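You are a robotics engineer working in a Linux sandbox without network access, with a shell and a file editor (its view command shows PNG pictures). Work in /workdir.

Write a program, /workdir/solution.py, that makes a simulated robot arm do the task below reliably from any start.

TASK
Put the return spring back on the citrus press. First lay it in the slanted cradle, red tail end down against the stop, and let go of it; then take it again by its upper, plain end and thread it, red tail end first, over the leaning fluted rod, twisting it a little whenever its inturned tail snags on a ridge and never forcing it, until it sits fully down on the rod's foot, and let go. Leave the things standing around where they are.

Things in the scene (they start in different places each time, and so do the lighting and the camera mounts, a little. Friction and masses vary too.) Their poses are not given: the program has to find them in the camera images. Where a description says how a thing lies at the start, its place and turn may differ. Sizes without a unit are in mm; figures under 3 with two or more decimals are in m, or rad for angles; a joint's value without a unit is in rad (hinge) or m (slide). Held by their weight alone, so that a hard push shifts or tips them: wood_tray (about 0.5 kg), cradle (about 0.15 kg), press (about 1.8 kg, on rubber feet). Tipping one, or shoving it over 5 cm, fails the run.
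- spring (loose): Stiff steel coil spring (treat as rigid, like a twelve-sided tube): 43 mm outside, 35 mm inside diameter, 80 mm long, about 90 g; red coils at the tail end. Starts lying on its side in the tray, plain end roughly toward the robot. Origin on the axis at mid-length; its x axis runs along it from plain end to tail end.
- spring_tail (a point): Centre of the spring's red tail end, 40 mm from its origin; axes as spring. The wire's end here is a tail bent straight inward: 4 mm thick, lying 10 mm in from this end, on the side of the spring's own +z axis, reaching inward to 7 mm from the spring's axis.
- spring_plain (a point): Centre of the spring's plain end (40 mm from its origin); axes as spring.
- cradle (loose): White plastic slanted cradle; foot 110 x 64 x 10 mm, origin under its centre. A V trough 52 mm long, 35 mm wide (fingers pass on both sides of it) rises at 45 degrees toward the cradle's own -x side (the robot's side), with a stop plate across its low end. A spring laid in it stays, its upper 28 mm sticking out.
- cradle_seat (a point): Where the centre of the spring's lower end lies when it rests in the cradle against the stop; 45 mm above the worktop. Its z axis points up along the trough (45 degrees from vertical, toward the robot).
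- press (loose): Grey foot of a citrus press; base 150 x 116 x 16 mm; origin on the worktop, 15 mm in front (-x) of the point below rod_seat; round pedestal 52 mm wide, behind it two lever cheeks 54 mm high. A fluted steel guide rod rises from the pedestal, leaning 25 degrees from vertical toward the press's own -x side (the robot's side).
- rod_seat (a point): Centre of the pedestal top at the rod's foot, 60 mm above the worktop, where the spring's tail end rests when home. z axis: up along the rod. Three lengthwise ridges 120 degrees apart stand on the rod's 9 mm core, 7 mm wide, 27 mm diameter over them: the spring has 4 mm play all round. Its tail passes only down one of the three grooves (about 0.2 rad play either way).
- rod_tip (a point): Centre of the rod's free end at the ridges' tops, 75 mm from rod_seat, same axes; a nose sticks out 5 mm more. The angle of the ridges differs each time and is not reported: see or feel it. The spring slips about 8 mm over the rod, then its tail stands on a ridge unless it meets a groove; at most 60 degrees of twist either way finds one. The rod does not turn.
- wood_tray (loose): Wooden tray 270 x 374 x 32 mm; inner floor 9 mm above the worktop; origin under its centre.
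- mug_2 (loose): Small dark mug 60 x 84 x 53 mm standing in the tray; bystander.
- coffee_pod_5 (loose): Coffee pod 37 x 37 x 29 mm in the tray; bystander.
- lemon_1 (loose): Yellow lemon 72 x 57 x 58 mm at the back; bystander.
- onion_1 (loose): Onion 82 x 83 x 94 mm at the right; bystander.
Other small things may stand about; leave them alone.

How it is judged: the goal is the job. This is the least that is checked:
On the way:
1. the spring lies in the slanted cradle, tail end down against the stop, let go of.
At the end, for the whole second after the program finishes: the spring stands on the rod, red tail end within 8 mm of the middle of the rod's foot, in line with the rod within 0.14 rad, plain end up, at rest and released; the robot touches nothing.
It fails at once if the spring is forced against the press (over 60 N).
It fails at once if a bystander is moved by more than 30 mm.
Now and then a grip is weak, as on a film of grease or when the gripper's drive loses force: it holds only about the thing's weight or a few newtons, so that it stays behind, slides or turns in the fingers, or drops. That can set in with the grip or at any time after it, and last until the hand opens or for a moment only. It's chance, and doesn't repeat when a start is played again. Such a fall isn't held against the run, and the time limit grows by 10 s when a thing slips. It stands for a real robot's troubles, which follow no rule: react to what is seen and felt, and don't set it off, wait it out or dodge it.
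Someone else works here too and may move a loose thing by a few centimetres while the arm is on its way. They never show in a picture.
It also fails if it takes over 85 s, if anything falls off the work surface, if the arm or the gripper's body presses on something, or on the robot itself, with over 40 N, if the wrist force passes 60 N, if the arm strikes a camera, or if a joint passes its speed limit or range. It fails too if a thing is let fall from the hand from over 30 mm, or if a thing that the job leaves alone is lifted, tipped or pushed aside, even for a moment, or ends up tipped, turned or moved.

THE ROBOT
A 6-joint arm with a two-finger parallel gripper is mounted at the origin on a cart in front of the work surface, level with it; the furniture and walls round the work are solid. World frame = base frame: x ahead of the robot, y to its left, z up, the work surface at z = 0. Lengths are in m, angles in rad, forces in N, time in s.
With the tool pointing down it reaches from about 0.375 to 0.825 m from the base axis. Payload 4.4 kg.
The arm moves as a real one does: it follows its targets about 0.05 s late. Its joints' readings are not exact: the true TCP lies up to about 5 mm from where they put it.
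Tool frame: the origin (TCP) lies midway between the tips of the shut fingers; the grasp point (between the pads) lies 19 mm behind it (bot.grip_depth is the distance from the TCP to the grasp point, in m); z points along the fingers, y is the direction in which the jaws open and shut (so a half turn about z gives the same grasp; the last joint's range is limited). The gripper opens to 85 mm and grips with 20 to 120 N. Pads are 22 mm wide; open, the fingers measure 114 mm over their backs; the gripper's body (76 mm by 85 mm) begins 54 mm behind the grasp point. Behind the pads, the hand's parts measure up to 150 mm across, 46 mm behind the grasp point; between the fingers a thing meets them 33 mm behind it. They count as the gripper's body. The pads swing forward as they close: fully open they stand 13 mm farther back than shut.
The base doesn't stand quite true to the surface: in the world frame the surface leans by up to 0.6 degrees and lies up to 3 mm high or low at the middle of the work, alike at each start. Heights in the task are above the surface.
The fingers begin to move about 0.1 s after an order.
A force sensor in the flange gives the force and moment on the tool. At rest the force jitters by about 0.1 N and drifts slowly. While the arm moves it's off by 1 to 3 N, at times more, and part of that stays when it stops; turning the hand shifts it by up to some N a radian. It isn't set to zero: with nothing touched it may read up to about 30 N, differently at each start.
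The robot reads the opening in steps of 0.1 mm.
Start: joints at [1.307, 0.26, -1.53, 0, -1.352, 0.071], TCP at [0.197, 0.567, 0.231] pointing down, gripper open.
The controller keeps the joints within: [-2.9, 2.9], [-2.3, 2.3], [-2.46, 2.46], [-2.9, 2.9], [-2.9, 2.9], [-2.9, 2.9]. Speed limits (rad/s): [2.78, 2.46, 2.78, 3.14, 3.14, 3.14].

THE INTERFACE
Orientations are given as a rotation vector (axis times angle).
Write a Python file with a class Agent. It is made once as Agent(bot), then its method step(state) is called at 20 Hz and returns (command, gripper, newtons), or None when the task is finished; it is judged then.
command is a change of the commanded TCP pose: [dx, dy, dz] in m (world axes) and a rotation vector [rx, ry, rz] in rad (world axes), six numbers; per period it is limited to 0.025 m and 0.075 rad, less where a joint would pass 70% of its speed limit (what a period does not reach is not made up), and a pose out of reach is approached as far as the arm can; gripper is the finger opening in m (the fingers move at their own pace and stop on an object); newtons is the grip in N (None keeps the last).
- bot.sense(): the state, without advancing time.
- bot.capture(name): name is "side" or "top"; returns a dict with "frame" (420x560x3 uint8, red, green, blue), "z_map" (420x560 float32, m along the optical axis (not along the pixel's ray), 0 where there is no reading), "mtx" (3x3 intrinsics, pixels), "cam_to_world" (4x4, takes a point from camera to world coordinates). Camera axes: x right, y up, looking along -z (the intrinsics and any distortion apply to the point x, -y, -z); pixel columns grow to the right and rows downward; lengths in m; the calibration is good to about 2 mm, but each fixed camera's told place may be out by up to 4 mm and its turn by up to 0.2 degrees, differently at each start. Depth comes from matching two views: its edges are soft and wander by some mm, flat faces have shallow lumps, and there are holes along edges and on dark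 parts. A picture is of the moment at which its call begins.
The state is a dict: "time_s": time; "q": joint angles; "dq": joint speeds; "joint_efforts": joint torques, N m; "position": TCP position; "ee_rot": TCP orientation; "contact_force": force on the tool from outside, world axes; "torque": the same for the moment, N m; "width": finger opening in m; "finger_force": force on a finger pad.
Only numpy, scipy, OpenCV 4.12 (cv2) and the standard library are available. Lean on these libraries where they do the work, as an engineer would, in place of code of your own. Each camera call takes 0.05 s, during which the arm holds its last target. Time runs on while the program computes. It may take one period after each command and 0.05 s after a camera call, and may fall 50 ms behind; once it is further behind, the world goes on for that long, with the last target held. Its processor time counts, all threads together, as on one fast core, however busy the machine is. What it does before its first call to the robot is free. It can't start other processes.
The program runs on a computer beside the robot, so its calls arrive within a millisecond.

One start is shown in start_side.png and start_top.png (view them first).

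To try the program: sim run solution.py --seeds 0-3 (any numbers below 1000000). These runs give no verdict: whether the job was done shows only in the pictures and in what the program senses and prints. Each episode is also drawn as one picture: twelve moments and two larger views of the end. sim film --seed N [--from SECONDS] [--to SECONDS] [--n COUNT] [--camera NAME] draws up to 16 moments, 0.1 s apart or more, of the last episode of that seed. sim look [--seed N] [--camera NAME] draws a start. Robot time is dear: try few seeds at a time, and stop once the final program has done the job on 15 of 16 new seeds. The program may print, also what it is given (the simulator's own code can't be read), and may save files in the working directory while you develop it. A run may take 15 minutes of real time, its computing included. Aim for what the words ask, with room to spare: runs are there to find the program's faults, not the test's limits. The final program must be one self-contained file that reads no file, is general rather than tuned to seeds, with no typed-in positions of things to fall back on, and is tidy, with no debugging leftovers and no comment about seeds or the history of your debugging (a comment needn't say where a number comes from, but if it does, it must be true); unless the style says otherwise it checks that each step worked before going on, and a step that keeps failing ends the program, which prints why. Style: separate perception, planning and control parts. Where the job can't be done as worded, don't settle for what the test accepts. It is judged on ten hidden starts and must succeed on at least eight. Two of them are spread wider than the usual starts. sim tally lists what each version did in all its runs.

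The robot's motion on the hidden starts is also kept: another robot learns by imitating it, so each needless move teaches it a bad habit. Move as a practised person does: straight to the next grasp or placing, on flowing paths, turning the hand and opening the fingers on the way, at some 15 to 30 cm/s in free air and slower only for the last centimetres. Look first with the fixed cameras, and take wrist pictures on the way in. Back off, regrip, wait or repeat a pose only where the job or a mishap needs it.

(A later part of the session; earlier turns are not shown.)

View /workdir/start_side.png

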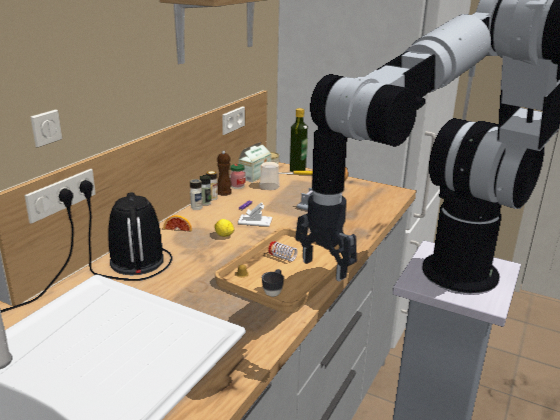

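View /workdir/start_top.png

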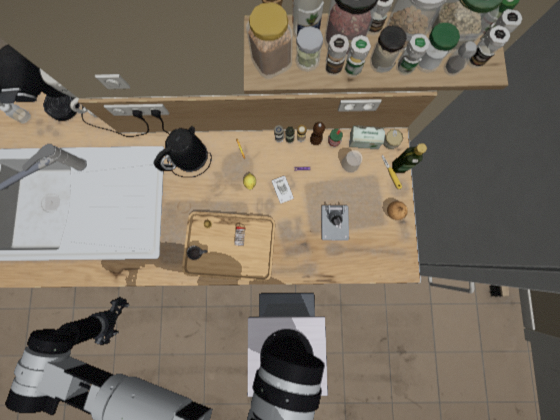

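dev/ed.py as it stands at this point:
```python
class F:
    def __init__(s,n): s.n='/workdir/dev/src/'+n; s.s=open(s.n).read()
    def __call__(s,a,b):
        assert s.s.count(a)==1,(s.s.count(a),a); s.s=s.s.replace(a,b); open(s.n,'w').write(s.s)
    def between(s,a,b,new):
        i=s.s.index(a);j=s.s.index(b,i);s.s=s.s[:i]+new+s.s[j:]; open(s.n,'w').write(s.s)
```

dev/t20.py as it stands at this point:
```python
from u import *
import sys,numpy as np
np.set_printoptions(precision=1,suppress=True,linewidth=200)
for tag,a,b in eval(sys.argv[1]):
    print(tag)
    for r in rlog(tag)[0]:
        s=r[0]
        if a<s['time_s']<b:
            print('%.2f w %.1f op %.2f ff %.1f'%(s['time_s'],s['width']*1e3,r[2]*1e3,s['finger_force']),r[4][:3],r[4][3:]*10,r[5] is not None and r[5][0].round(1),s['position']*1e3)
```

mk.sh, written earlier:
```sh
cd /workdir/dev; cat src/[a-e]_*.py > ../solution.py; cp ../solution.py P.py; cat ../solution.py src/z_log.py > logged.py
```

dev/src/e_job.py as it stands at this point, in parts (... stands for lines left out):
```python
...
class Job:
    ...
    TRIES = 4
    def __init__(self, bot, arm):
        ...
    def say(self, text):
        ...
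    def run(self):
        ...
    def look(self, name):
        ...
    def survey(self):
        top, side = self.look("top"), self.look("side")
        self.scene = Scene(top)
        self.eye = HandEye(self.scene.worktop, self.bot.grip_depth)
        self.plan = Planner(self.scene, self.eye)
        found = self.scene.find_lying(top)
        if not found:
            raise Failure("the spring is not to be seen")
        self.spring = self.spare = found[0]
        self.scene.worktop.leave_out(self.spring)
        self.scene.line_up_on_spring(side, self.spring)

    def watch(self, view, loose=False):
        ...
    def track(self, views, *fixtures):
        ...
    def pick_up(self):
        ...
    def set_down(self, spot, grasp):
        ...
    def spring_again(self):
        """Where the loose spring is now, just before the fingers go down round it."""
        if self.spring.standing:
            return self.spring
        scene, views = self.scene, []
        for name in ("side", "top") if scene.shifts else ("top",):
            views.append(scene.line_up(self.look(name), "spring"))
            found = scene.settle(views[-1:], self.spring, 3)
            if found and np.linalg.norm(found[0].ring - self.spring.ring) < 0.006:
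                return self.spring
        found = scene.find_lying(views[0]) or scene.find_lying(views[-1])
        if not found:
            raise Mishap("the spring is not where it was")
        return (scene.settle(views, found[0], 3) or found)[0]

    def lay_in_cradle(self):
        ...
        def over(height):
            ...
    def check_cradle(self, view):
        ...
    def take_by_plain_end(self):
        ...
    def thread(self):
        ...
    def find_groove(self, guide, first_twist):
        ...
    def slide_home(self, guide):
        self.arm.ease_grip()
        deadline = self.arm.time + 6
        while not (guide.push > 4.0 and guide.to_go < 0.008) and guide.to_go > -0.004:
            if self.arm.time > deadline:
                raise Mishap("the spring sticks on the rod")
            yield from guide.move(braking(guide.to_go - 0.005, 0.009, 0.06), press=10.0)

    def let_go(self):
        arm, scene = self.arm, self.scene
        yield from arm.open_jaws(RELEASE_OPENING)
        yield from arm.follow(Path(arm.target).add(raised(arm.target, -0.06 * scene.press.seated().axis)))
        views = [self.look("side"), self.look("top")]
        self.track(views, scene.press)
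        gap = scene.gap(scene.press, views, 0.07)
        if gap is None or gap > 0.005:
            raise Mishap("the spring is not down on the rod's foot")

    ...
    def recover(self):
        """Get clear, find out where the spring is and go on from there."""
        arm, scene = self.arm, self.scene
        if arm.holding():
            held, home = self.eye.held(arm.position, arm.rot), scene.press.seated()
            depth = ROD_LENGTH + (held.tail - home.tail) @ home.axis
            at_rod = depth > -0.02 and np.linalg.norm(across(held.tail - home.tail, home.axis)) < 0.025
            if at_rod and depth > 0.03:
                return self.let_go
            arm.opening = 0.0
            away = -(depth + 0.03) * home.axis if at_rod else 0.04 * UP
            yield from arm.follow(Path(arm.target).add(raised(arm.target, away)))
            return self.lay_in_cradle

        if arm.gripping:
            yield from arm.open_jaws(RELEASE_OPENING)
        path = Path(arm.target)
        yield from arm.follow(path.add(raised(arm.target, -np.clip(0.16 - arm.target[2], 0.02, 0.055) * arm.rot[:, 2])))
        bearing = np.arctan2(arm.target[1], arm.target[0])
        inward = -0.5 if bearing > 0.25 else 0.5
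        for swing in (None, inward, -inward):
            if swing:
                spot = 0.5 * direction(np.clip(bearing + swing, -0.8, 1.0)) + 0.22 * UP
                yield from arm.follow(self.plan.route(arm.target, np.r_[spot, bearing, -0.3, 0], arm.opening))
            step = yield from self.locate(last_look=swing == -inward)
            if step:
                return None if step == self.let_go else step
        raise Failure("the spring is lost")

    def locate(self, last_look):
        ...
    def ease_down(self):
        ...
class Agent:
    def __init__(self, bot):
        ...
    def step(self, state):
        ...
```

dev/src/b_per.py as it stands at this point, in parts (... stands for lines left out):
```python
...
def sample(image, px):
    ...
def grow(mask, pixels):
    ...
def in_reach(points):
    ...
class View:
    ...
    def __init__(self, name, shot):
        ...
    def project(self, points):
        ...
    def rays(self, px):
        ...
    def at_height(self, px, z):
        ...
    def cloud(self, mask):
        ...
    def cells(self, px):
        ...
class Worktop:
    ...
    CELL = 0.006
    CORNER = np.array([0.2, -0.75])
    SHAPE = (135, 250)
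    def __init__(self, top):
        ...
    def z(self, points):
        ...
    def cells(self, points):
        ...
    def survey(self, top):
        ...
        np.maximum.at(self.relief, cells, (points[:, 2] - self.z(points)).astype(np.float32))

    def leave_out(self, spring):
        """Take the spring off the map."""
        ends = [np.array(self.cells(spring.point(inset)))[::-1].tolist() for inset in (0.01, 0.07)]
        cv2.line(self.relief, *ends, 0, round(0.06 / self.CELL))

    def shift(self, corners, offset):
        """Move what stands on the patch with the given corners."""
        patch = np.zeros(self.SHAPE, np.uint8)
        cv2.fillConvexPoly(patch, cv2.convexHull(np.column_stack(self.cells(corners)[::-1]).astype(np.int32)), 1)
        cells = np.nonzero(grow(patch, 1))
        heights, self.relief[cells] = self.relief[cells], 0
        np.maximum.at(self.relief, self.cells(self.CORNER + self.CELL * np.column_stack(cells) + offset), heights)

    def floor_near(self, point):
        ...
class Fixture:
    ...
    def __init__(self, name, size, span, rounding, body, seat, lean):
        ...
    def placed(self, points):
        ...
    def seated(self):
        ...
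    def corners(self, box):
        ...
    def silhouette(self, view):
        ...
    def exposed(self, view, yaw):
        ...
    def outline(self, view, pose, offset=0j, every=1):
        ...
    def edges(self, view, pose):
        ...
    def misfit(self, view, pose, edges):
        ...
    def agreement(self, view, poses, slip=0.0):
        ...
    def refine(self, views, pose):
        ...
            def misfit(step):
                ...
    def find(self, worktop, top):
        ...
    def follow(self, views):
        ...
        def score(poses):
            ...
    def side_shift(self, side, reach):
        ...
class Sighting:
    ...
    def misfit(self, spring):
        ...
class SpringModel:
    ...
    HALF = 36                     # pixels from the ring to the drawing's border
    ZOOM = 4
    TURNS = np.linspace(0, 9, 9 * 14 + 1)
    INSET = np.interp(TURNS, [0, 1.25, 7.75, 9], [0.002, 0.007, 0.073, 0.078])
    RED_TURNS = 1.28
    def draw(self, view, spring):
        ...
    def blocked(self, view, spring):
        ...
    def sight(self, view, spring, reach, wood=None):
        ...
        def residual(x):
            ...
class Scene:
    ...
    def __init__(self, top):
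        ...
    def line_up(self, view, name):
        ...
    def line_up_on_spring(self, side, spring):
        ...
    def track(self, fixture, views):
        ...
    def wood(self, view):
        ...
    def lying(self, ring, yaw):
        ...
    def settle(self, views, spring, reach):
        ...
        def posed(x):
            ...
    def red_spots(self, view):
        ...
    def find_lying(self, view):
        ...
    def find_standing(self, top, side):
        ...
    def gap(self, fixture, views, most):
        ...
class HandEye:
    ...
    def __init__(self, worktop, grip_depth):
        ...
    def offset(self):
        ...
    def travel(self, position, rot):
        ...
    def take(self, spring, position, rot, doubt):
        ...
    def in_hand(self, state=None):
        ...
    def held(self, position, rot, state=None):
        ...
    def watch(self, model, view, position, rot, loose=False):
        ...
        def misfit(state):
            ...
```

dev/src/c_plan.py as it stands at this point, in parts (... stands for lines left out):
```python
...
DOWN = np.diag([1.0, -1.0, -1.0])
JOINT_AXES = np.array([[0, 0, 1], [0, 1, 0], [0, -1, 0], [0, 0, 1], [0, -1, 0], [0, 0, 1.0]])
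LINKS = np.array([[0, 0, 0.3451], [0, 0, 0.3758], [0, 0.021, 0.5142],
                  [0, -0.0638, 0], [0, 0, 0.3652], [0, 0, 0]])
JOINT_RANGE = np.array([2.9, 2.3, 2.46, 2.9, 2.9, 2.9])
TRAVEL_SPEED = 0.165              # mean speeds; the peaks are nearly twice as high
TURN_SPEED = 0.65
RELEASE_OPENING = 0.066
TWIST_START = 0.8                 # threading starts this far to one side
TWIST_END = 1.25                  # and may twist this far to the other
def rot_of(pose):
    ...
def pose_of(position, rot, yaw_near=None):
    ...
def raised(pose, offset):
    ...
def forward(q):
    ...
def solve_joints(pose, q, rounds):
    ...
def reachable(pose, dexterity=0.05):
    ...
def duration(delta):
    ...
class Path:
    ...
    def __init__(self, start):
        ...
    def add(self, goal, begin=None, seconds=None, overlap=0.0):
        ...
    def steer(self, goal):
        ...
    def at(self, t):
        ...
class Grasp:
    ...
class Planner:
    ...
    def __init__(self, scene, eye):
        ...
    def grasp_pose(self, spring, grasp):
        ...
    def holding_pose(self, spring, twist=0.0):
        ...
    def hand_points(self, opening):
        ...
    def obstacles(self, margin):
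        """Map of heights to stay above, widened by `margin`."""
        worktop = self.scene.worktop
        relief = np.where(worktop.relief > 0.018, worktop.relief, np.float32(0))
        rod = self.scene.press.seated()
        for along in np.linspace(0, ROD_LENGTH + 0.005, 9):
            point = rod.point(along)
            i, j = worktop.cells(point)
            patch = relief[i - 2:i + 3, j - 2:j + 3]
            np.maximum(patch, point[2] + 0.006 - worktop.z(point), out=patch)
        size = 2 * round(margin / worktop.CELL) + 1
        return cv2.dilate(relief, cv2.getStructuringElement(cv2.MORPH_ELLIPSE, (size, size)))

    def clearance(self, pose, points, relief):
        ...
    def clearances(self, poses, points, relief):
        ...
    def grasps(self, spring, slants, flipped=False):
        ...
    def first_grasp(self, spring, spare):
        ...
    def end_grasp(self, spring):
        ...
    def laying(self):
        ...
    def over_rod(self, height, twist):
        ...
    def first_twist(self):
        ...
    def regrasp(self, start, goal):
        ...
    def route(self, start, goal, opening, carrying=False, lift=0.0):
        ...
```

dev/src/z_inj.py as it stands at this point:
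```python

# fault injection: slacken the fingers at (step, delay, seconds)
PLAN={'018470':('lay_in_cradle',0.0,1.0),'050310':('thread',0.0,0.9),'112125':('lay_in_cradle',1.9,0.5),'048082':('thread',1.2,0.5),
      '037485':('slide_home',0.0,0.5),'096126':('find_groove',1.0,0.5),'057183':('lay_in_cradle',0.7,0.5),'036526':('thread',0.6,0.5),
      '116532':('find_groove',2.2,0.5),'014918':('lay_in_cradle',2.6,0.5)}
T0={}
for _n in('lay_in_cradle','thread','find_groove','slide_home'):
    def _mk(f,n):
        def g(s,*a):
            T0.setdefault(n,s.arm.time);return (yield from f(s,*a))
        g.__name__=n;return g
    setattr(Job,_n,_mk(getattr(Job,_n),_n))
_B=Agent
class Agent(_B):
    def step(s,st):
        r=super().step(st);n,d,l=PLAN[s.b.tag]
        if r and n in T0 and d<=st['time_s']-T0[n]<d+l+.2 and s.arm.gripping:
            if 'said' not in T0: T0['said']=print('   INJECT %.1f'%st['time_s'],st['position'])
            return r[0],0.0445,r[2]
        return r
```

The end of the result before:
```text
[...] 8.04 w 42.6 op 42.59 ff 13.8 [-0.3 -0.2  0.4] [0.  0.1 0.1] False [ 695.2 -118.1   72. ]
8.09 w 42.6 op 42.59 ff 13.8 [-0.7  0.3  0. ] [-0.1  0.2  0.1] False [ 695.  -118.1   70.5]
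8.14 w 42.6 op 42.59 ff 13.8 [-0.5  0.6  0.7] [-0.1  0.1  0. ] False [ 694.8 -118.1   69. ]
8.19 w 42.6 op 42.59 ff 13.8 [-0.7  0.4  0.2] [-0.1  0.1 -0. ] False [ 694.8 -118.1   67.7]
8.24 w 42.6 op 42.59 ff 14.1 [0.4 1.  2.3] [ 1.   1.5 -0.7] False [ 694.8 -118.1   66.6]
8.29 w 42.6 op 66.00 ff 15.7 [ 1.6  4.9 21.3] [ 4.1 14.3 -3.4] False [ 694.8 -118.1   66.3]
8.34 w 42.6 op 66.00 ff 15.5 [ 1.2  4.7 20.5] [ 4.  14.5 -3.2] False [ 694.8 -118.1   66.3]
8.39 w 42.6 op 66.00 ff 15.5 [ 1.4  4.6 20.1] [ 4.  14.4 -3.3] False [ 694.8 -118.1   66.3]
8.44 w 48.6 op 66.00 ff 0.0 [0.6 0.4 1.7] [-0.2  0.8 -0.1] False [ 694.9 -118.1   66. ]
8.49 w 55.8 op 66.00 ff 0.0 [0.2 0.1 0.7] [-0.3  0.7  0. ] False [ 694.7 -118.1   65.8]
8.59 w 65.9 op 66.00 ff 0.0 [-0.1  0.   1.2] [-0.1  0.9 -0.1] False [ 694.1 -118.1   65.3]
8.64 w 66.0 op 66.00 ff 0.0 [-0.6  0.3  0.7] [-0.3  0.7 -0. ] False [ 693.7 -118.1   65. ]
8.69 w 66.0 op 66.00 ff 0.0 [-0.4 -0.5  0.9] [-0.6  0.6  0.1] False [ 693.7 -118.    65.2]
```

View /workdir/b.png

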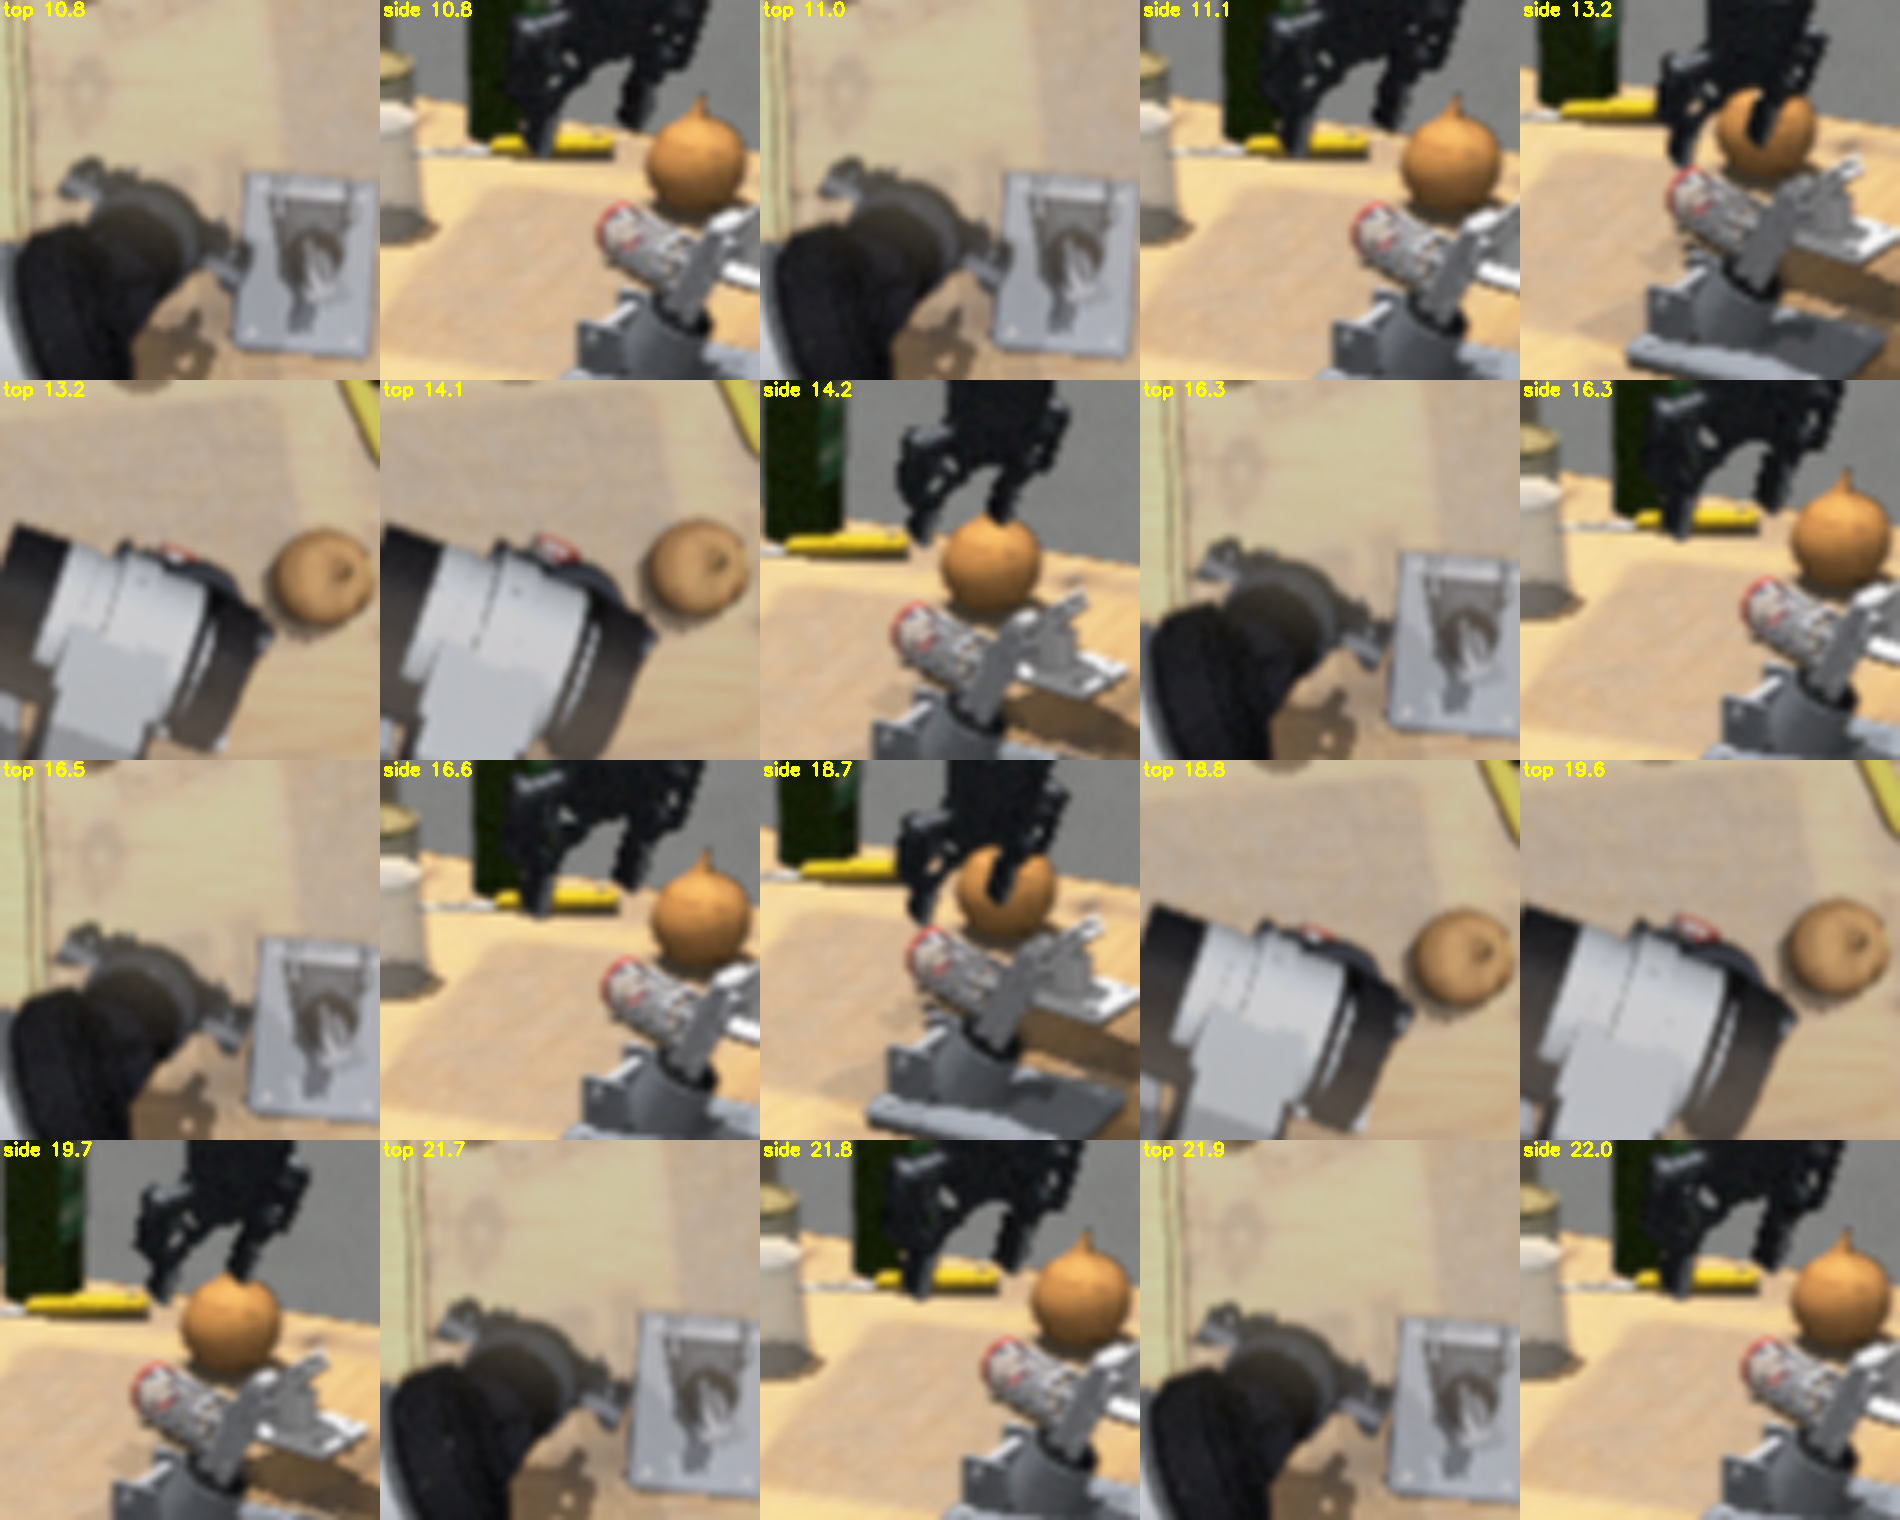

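```bash
cd /workdir/dev; cat > e24.py <<'E'
from ed import F
f=F('e_job.py')
f('''        if not found:
            raise Mishap("the spring is not where it was")
        return (scene.settle(views, found[0], 3) or found)[0]''','''        if not found:             # hidden by the arm; the jaws will tell whether it is there
            return self.spring
        return (scene.settle(views, found[0], 3) or found)[0]''')
f.between("        self.arm.ease_grip()\n        deadline","    def let_go",'''        """Down the rod to its foot; only at a creep once the spring may have slid ahead of the hand."""
        arm, scene = self.arm, self.scene
        arm.ease_grip()
        fastest, next_look, deadline = 0.06, 0.0, arm.time + 9
        while not (guide.push > 4.0 and guide.to_go < 0.008) and guide.to_go > -0.004:
            if arm.time > deadline:
                raise Mishap("the spring sticks on the rod")
            if arm.squeeze < 3.0 or guide.push > 8.0:
                fastest = 0.012
                if arm.time > next_look:
                    next_look = arm.time + 0.3
                    arm.stop()
                    yield
                    if scene.gap(scene.press, [scene.line_up(self.look("side"), "press")], 0.005) is not None:
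                        return
            yield from guide.move(braking(guide.to_go - 0.005, 0.009, fastest), press=10.0)

''')
f("if at_rod and depth > 0.03:","if at_rod and depth > 0.05:")
E
python3 e24.py; sh mk.sh; python3 t20.py "(('048082',15,20.5),)" | awk '{print}' | cut -c1-70 | awk 'NR%2==0'| head -70
```

View /workdir/a.png

```text
15.02 w 75.0 op 75.00 ff 0.0 [-1.6 -0.1 -1.2] [-0.  -0.2 -0.9] False [
15.12 w 75.0 op 75.00 ff 0.0 [-0.1  0.5  0.5] [-0.2 -0.3 -0.9] False [
15.22 w 75.0 op 75.00 ff 0.0 [-0.8 -0.4  0. ] [-0.3 -0.1 -1.1] False [
15.32 w 75.0 op 75.00 ff 0.0 [ 0.1  0.5 -0.3] [-0.1 -0.1 -0.9] False [
15.47 w 75.0 op 75.00 ff 0.0 [-2.1  1.   0.2] [ 0.2  0.3 -0.9] False [
15.57 w 75.0 op 75.00 ff 0.0 [0.3 0.7 0.7] [-0.3 -0.3 -0.9] False [ 56
15.67 w 75.0 op 75.00 ff 0.0 [-0.1  0.5 -0. ] [-0.1 -0.4 -0.9] False [
15.77 w 75.0 op 75.00 ff 0.0 [-0.2  0.5 -0.8] [-0.5 -0.3 -1.2] False [
15.87 w 75.0 op 75.00 ff 0.0 [-1.4 -0.1  0.2] [-0.3 -0.2 -1. ] False [
15.97 w 75.0 op 75.00 ff 0.0 [-0.8  0.4  0.1] [ 0.  -0.1 -1.2] False [
16.07 w 75.0 op 0.00 ff 0.0 [-0.3  0.3  0.8] [-0.4 -0.5 -1.2] False [ 
16.17 w 75.0 op 0.00 ff 0.0 [-0.   0.4  0.5] [-0.3 -0.3 -1. ] False [ 
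16.27 w 62.2 op 0.00 ff 0.0 [-0.2  0.4  0.6] [-0.2 -0.3 -1.2] False [ 
16.37 w 47.3 op 0.00 ff 13.5 [ -5.8 -15.8  26.6] [-36.   -9.3 -13.4] F
16.47 w 44.4 op 0.00 ff 19.1 [ -9.8 -16.8  31.1] [-40.9  -6.8 -16.4] F
16.67 w 43.7 op 0.00 ff 26.5 [-6.8 -5.5 23.4] [-18.2  -6.6  -7. ] Fals
16.77 w 43.4 op 0.00 ff 22.3 [-0.5 -0.4 -1.8] [-0.1  0.5 -1.1] False [
16.87 w 43.4 op 0.00 ff 22.3 [-0.8 -1.6 -1.1] [-1.1  0.3 -1.4] False [
16.97 w 43.4 op 0.00 ff 22.3 [-1.9  1.4 -1. ] [ 0.   0.8 -1. ] False [
17.07 w 43.4 op 0.00 ff 22.3 [-0.6  0.3 -1.5] [-0.5  0.6 -1. ] False [
17.17 w 43.4 op 0.00 ff 22.3 [-1.7  0.7 -1.1] [-0.5  0.7 -1. ] False [
17.27 w 43.4 op 0.00 ff 22.3 [-0.9 -1.5 -1. ] [-0.6  0.6 -0.8] False [
17.37 w 43.4 op 0.00 ff 22.3 [0.1 0.  0.5] [-0.5  0.3 -0.5] False [ 60
17.47 w 43.4 op 0.00 ff 22.3 [-0.9 -1.  -1.5] [-0.2 -0.  -0.5] False [
17.57 w 43.4 op 0.00 ff 22.3 [-1.3  2.2 -0.6] [-0.2 -0.4 -0.3] False [
17.67 w 43.4 op 0.00 ff 22.3 [-1.3  0.8  0.3] [-0.   0.1 -0.1] False [
17.77 w 43.4 op 0.00 ff 22.3 [-1.8  1.   0. ] [-0.1 -0.3 -0. ] False [
17.87 w 43.4 op 0.00 ff 22.3 [-0.3 -0.5  0.1] [ 0.1 -0.2  0.1] False [
17.97 w 43.4 op 0.00 ff 22.3 [ 1.2 -0.   0.5] [-0.3 -0.7 -0.2] False [
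18.12 w 43.4 op 0.00 ff 22.3 [-0.5  0.2  0.3] [ 0.3  0.6 -0. ] False [
18.22 w 43.4 op 0.00 ff 22.3 [-0.4 -0.3  0.9] [-0.2  0.1 -0.1] False [
18.32 w 43.4 op 0.00 ff 22.3 [-0.3 -0.5  0.4] [-0.1 -0.2 -0. ] False [
18.42 w 43.4 op 43.63 ff 22.3 [-0.3 -0.5  0.5] [-0.5  0.1 -0. ] False 
18.52 w 43.4 op 43.63 ff 22.3 [ 0.6 -0.1  0.4] [-0.2  0.1  0.1] False 
18.62 w 43.4 op 43.63 ff 22.3 [0.2 0.1 0.4] [-0.1  0.1 -0.1] False [ 6
18.72 w 43.4 op 43.63 ff 22.3 [-0.6 -0.3 -1.6] [ 0.2 -0.2 -0.2] False 
18.82 w 43.7 op 43.63 ff 16.2 [-0.5  0.4 -0.2] [ 0.   0.2 -0.1] False 
18.92 w 43.7 op 43.63 ff 16.2 [-0.2  0.1 -0.4] [-0.  -0.3 -0.1] False 
19.02 w 43.7 op 43.63 ff 16.2 [-0.1  0.7  0.3] [ 0.2  0.1 -0.2] False 
19.12 w 43.7 op 43.63 ff 16.2 [-0.4  0.3 -0.4] [ 0.2  0.1 -0.1] False 
19.22 w 43.7 op 43.63 ff 16.2 [-0.2  0.3 -0.1] [ 0.  -0.1 -0.1] False 
19.32 w 43.7 op 43.63 ff 16.2 [-0.1  0.2 -0.2] [ 0.1 -0.  -0. ] False 
19.42 w 43.7 op 43.63 ff 16.2 [-0.4  0.1 -0.2] [ 0.1 -0.1  0. ] False 
19.52 w 43.7 op 43.63 ff 16.2 [ 0.2  0.2 -0.7] [ 0.  -0.2 -0. ] False 
19.62 w 43.7 op 43.63 ff 16.2 [-0.6 -0.3 -0.6] [ 0.  -0.   0.1] False 
19.72 w 43.7 op 66.00 ff 16.2 [-0.7  0.2  0.5] [ 0.3  1.3 -0. ] False 
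19.82 w 49.6 op 66.00 ff 0.0 [-0.5  0.2  0.6] [-0.1  0.5  0.2] False [
19.97 w 66.0 op 66.00 ff 0.0 [-0.1  0.5  1. ] [-0.1  0.4  0. ] False [
20.07 w 66.0 op 66.00 ff 0.0 [-0.1 -0.6  0.6] [-0.4  0.5  0.3] False [
20.17 w 66.0 op 66.00 ff 0.0 [-0.  -0.1  0.5] [ 0.   0.1 -0.1] False [
20.27 w 66.0 op 66.00 ff 0.0 [ 0.1  0.9 -0.2] [-0.2 -0.1 -0.2] False [
20.37 w 66.0 op 66.00 ff 0.0 [ 0.2  0.4 -0.1] [-0.  -0.3 -0. ] False [
20.47 w 66.0 op 66.00 ff 0.0 [-0.8  0.4  0.2] [ 0.1 -0.6 -0.1] False [
```

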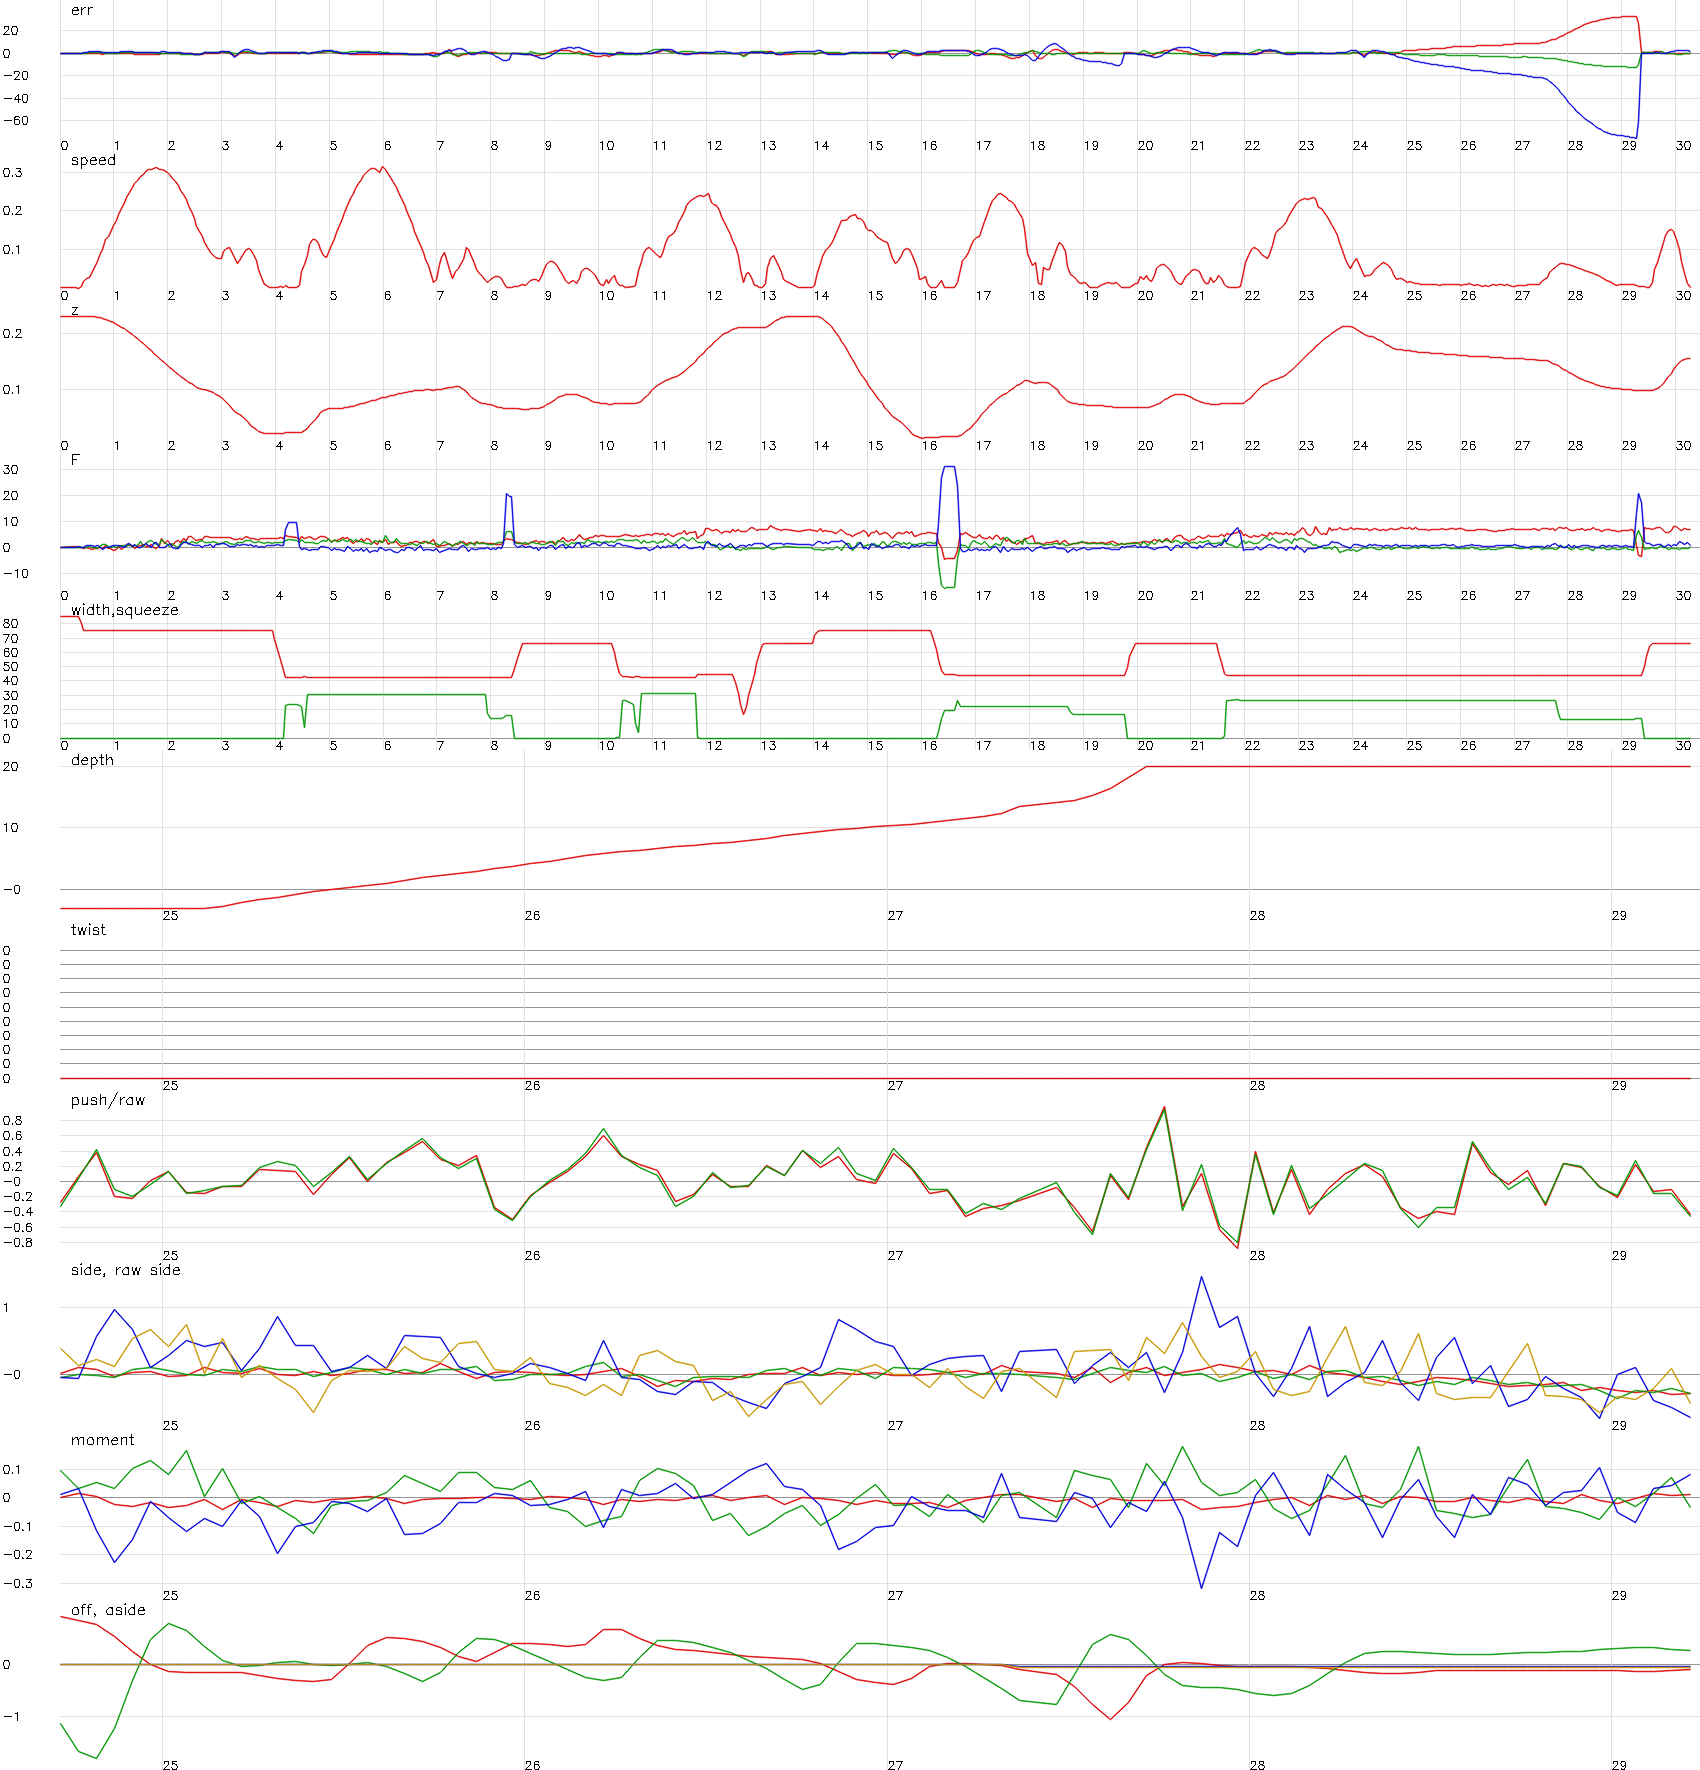

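```bash
cd /workdir/dev; cat > e25.py <<'E'
from ed import F
f=F('b_per.py')
f.between("    def shift(self, corners","        heights, self.relief",'''    def patch(self, corners):
        """Mask of the cells within the given corners."""
        mask = np.zeros(self.SHAPE, np.uint8)
        cv2.fillConvexPoly(mask, cv2.convexHull(np.column_stack(self.cells(corners)[::-1]).astype(np.int32)), 1)
        return mask > 0

    def shift(self, corners, offset):
        """Move what stands within the given corners."""
        cells = np.nonzero(grow(self.patch(corners), 1))
''')
f=F('c_plan.py')
f('''        rod = self.scene.press.seated()
        for along''','''        for fixture in (self.scene.cradle, self.scene.press):
            foot = worktop.patch(fixture.corners(fixture.foot))
            relief[foot] = np.maximum(relief[foot], fixture.span[1])
        rod = self.scene.press.seated()
        for along''')
f=F('z_inj.py')
f("'116532':('find_groove',2.2,0.5),","'116532':('lay_in_cradle',1.5,0.3),'009025':('thread',1.0,0.3),'048542':('thread',1.5,0.3),'025052':('lay_in_cradle',1.3,0.3),")
E
python3 e25.py; sh mk.sh; cd ..;  sim run dev/inject.py --seeds 19,23,24,25,26,27 | grep -v -e printed: -e 'gap .* None None' -e ' touch to_go 6' -e watch
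```

```text
seed 19: ran (17.13 s, 0.13 s of it while the program computed)
  peaks (forces smoothed over 0.04 s; joint_speed as a share of its limit): {'wrist_N': 12.36, 'joint_speed': 0.48}
    LOG 037485
       grasp [0.594 0.223 0.031] [ 0.77  -0.638  0.   ] 0.042 65 0.075 False None
       7.4 touch to_go 1.1 push 10.0 aside [0. 0.]
       gap cradle 1.4 [-0.2  0.2] [ 527.7   -8.3 -343.9] {'spring': [-0.4, -1.2], 'cradle': [-0.7, -1.1]}
       grasp [ 0.556 -0.019  0.043] [ 0.669 -0.233 -0.706] 0.065 22 0.066 False ()
      8.9 s: the spring lies in the cradle
       INJECT 14.1 [ 0.628 -0.182  0.159]
       gap press None [-4.3  5.9] [ 672.2 -189.2 -266.8] {'spring': [-0.4, -1.2], 'cradle': [-0.7, -1.1]}
       gap press 0.6 [-1.1 -0.3] [ 672.2 -189.2 -266.8] {'spring': [-0.4, -1.2], 'cradle': [-0.7, -1.1]}
       gap press -0.5 [-1.4 -0.8] [ 672.2 -189.2 -266.8] {'spring': [-0.4, -1.2], 'cradle': [-0.7, -1.1]}
     15.7 s: the spring sits on the rod's foot
seed 23: stopped at 11.27 s: the force at the wrist passed 60 N (11.27 s, 0.28 s of it while the program computed)
  peaks (forces smoothed over 0.04 s; joint_speed as a share of its limit): {'wrist_N': 69.25, 'joint_speed': 0.48}
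    LOG 116532
       grasp [0.553 0.27  0.034] [0.852 0.524 0.   ] 0.042 70 0.075 False None
       INJECT 5.7 [0.52  0.161 0.158]
      6.4 s: the spring has slipped out of the fingers
       grasp [0.535 0.107 0.032] [ 0.84   0.543 -0.015] 0.042 90 0.075 False None
     11.2 s: the hand has met something
seed 24: ran (12.58 s, 0.38 s of it while the program computed)
  peaks (forces smoothed over 0.04 s; joint_speed as a share of its limit): {'wrist_N': 12.49, 'joint_speed': 0.41}; upsets: ['cradle was moved 35 mm at 6.4 s']
    LOG 014918
       grasp [0.575 0.288 0.027] [ 0.97  -0.245 -0.   ] 0.042 65 0.075 False None
       INJECT 6.7 [ 0.527 -0.143  0.089]
      7.6 s: the spring has slipped out of the fingers
      8.8 s: the cradle has been moved
    Stopped: the spring cannot be grasped where it lies: no room, or out of reach
seed 25: stopped at 33.27 s: the program stopped with an error, or used up its computing time (33.27 s, 0.82 s of it while the program computed)
  peaks (forces smoothed over 0.04 s; joint_speed as a share of its limit): {'wrist_N': 17.52, 'joint_speed': 0.55}
    Traceback (most recent call last):
      File "/workdir/dev/inject.py", line 1678, in step
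        r=super().step(st);n,d,l=PLAN[s.b.tag]
      File "/workdir/dev/inject.py", line 1636, in step
        s.b.put(('step',st,s.arm.target.copy(),s.arm.opening,forward(s.arm.sent)[:2],s.arm.touch.wrench(),getattr(s.arm,'dbg',None)))
        ~~~~~~~^^^^^^^^^^^^^^^^^^^^^^^^^^^^^^^^^^^^^^^^^^^^^^^^^^^^^^^^^^^^^^^^^^^^^^^^^^^^^^^^^^^^^^^^^^^^^^^^^^^^^^^^^^^^^^^^^^^^^^
      File "/workdir/dev/inject.py", line 1627, in put
        def put(s,x): pickle.dump(x,s.f); s.f.flush()
                                          ~~~~~~~~~^^
    OSError: [Errno 27] File too large
    LOG 009025
       grasp [0.607 0.196 0.034] [1.    0.004 0.   ] 0.042 70 0.075 False None
       9.3 touch to_go 2.0 push 10.8 aside [0. 0.]
       gap cradle -0.1 [0.2 0.3] [ 492.4 -289.3  -54.2] {'spring': [-1.1, 0.8], 'press': [-0.8, 0.7], 'cradle': [-0.1, 0.8]}
       grasp [ 0.522 -0.291  0.046] [ 0.707 -0.036 -0.706] 0.065 12 0.066 False ()
     11.2 s: the spring lies in the cradle
       INJECT 12.6 [ 0.502 -0.233  0.156]
     13.2 s: the spring has slipped out of the fingers
       grasp [ 0.34  -0.042  0.021] [0.718 0.696 0.002] 0.042 110 0.075 False None
       gap cradle -1.4 [0.5 0. ] [ 493.3 -292.     4.7] {'spring': [-1.1, 0.8], 'press': [-0.8, 0.6], 'cradle': [0.2, 0.8]}
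       grasp [ 0.523 -0.292  0.046] [ 0.708  0.006 -0.706] 0.065 12 0.066 False ()
     27.5 s: the spring lies in the cradle
       31.4 touch to_go 70.8 push 2.6 aside [0. 0.]
    Traceback (most recent call last):
      File "/workdir/dev/inject.py", line 1634, in step
        try: r=super().step(st)
               ~~~~~~~~~~~~^^^^
      File "/workdir/dev/inject.py", line 1611, in step
        next(self.steps)
        ~~~~^^^^^^^^^^^^
      File "/workdir/dev/inject.py", line 1268, in run
        step = yield from step()
               ^^^^^^^^^^^^^^^^^
      File "/workdir/dev/inject.py", line 1672, in g
        T0.setdefault(n,s.arm.time);return (yield from f(s,*a))
                                            ^^^^^^^^^^^^^^^^^^
      File "/workdir/dev/inject.py", line 1456, in thread
        yield from self.find_groove(guide, twist)
      File "/workdir/dev/inject.py", line 1672, in g
        T0.setdefault(n,s.arm.time);return (yield from f(s,*a))
                                            ^^^^^^^^^^^^^^^^^^
      File "/workdir/dev/inject.py", line 1475, in find_groove
      File "/workdir/dev/inject.py", line 1283, in look
        view = View(name, self.bot.capture(name))
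                          ~~~~~~~~~~~~~~~~^^^^^^
      File "/workdir/dev/inject.py", line 1629, in capture
        st=s.b.sense(); c=s.b.capture(n); s.put(('cap',n,st,c)); return c
                                          ~~~~~^^^^^^^^^^^^^^^^
      File "/workdir/dev/inject.py", line 1627, in put
        def put(s,x): pickle.dump(x,s.f); s.f.flush()
                      ~~~~~~~~~~~^^^^^^^
    OSError: [Errno 27] File too large
    
    Exception ignored in: <_io.BufferedWriter name='/workdir/data/r009025.pkl'>
    OSError: [Errno 27] File too large
seed 26: ran (32.27 s, 0.12 s of it while the program computed)
  peaks (forces smoothed over 0.04 s; joint_speed as a share of its limit): {'wrist_N': 23.47, 'joint_speed': 0.48}
    LOG 048542
       grasp [0.525 0.265 0.033] [ 0.962 -0.272 -0.   ] 0.042 65 0.075 False None
       7.3 touch to_go 4.0 push 18.4 aside [0. 0.]
       gap cradle 1.4 [-0.2  0.3] [557.3 -67.5 275.9] {'spring': [-0.8, 0.4], 'cradle': [-0.9, 0.1]}
       grasp [ 0.586 -0.06   0.045] [ 0.68   0.198 -0.706] 0.065 12 0.066 False ()
      9.0 s: the spring lies in the cradle
       INJECT 10.8 [ 0.527 -0.202  0.208]
     11.5 s: the spring has slipped out of the fingers
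       grasp [ 0.462 -0.17   0.02 ] [ 0.752 -0.658 -0.027] 0.042 75 0.075 False None
       18.4 touch to_go 1.4 push 5.0 aside [0. 0.]
       gap cradle 1.0 [-0.6 -0.2] [559.  -71.6 303.4] {'spring': [-0.8, 0.4], 'cradle': [-0.8, -0.0], 'press': [-0.9, 0.1]}
       grasp [ 0.588 -0.063  0.045] [ 0.675  0.216 -0.706] 0.065 12 0.066 False ()
     20.4 s: the spring lies in the cradle
       29.9 touch to_go 1.9 push 7.9 aside [ 0.  -0.4]
       gap press -0.1 [-0.4 -0.2] [ 582.7 -188.8  304. ] {'spring': [-0.8, 0.4], 'cradle': [-0.8, -0.0], 'press': [-1.0, 0.2]}
     30.9 s: the spring sits on the rod's foot
seed 27: stopped at 17.39 s: the force at the wrist passed 60 N (17.39 s, 0.33 s of it while the program computed)
  peaks (forces smoothed over 0.04 s; joint_speed as a share of its limit): {'wrist_N': 60.18, 'joint_speed': 0.52}; upsets: ['cradle was moved 32 mm at 4.7 s']
    LOG 025052
       grasp [0.516 0.263 0.035] [ 0.947 -0.321  0.   ] 0.042 65 0.075 False None
       INJECT 5.2 [0.52  0.138 0.081]
      5.8 s: the cradle has been moved
      5.9 s: the spring has slipped out of the fingers
       grasp [0.582 0.084 0.029] [ 0.972 -0.059 -0.226] 0.042 65 0.075 False None
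     10.7 s: the spring has been moved
       grasp [0.585 0.09  0.025] [ 0.934  0.356 -0.003] 0.054 75 0.058 False None
     11.9 s: the hand has met something
       grasp [0.582 0.108 0.042] [ 0.954  0.3   -0.007] 0.042 70 0.075 False None
seed 19 drawn, picture: /workdir/pics/film_69_19.png
seed 23 drawn, picture: /workdir/pics/film_69_23.png
seed 24 drawn, picture: /workdir/pics/film_69_24.png
seed 25 drawn, picture: /workdir/pics/film_69_25.png
seed 26 drawn, picture: /workdir/pics/film_69_26.png
seed 27 drawn, picture: /workdir/pics/film_69_27.png
6 run
```

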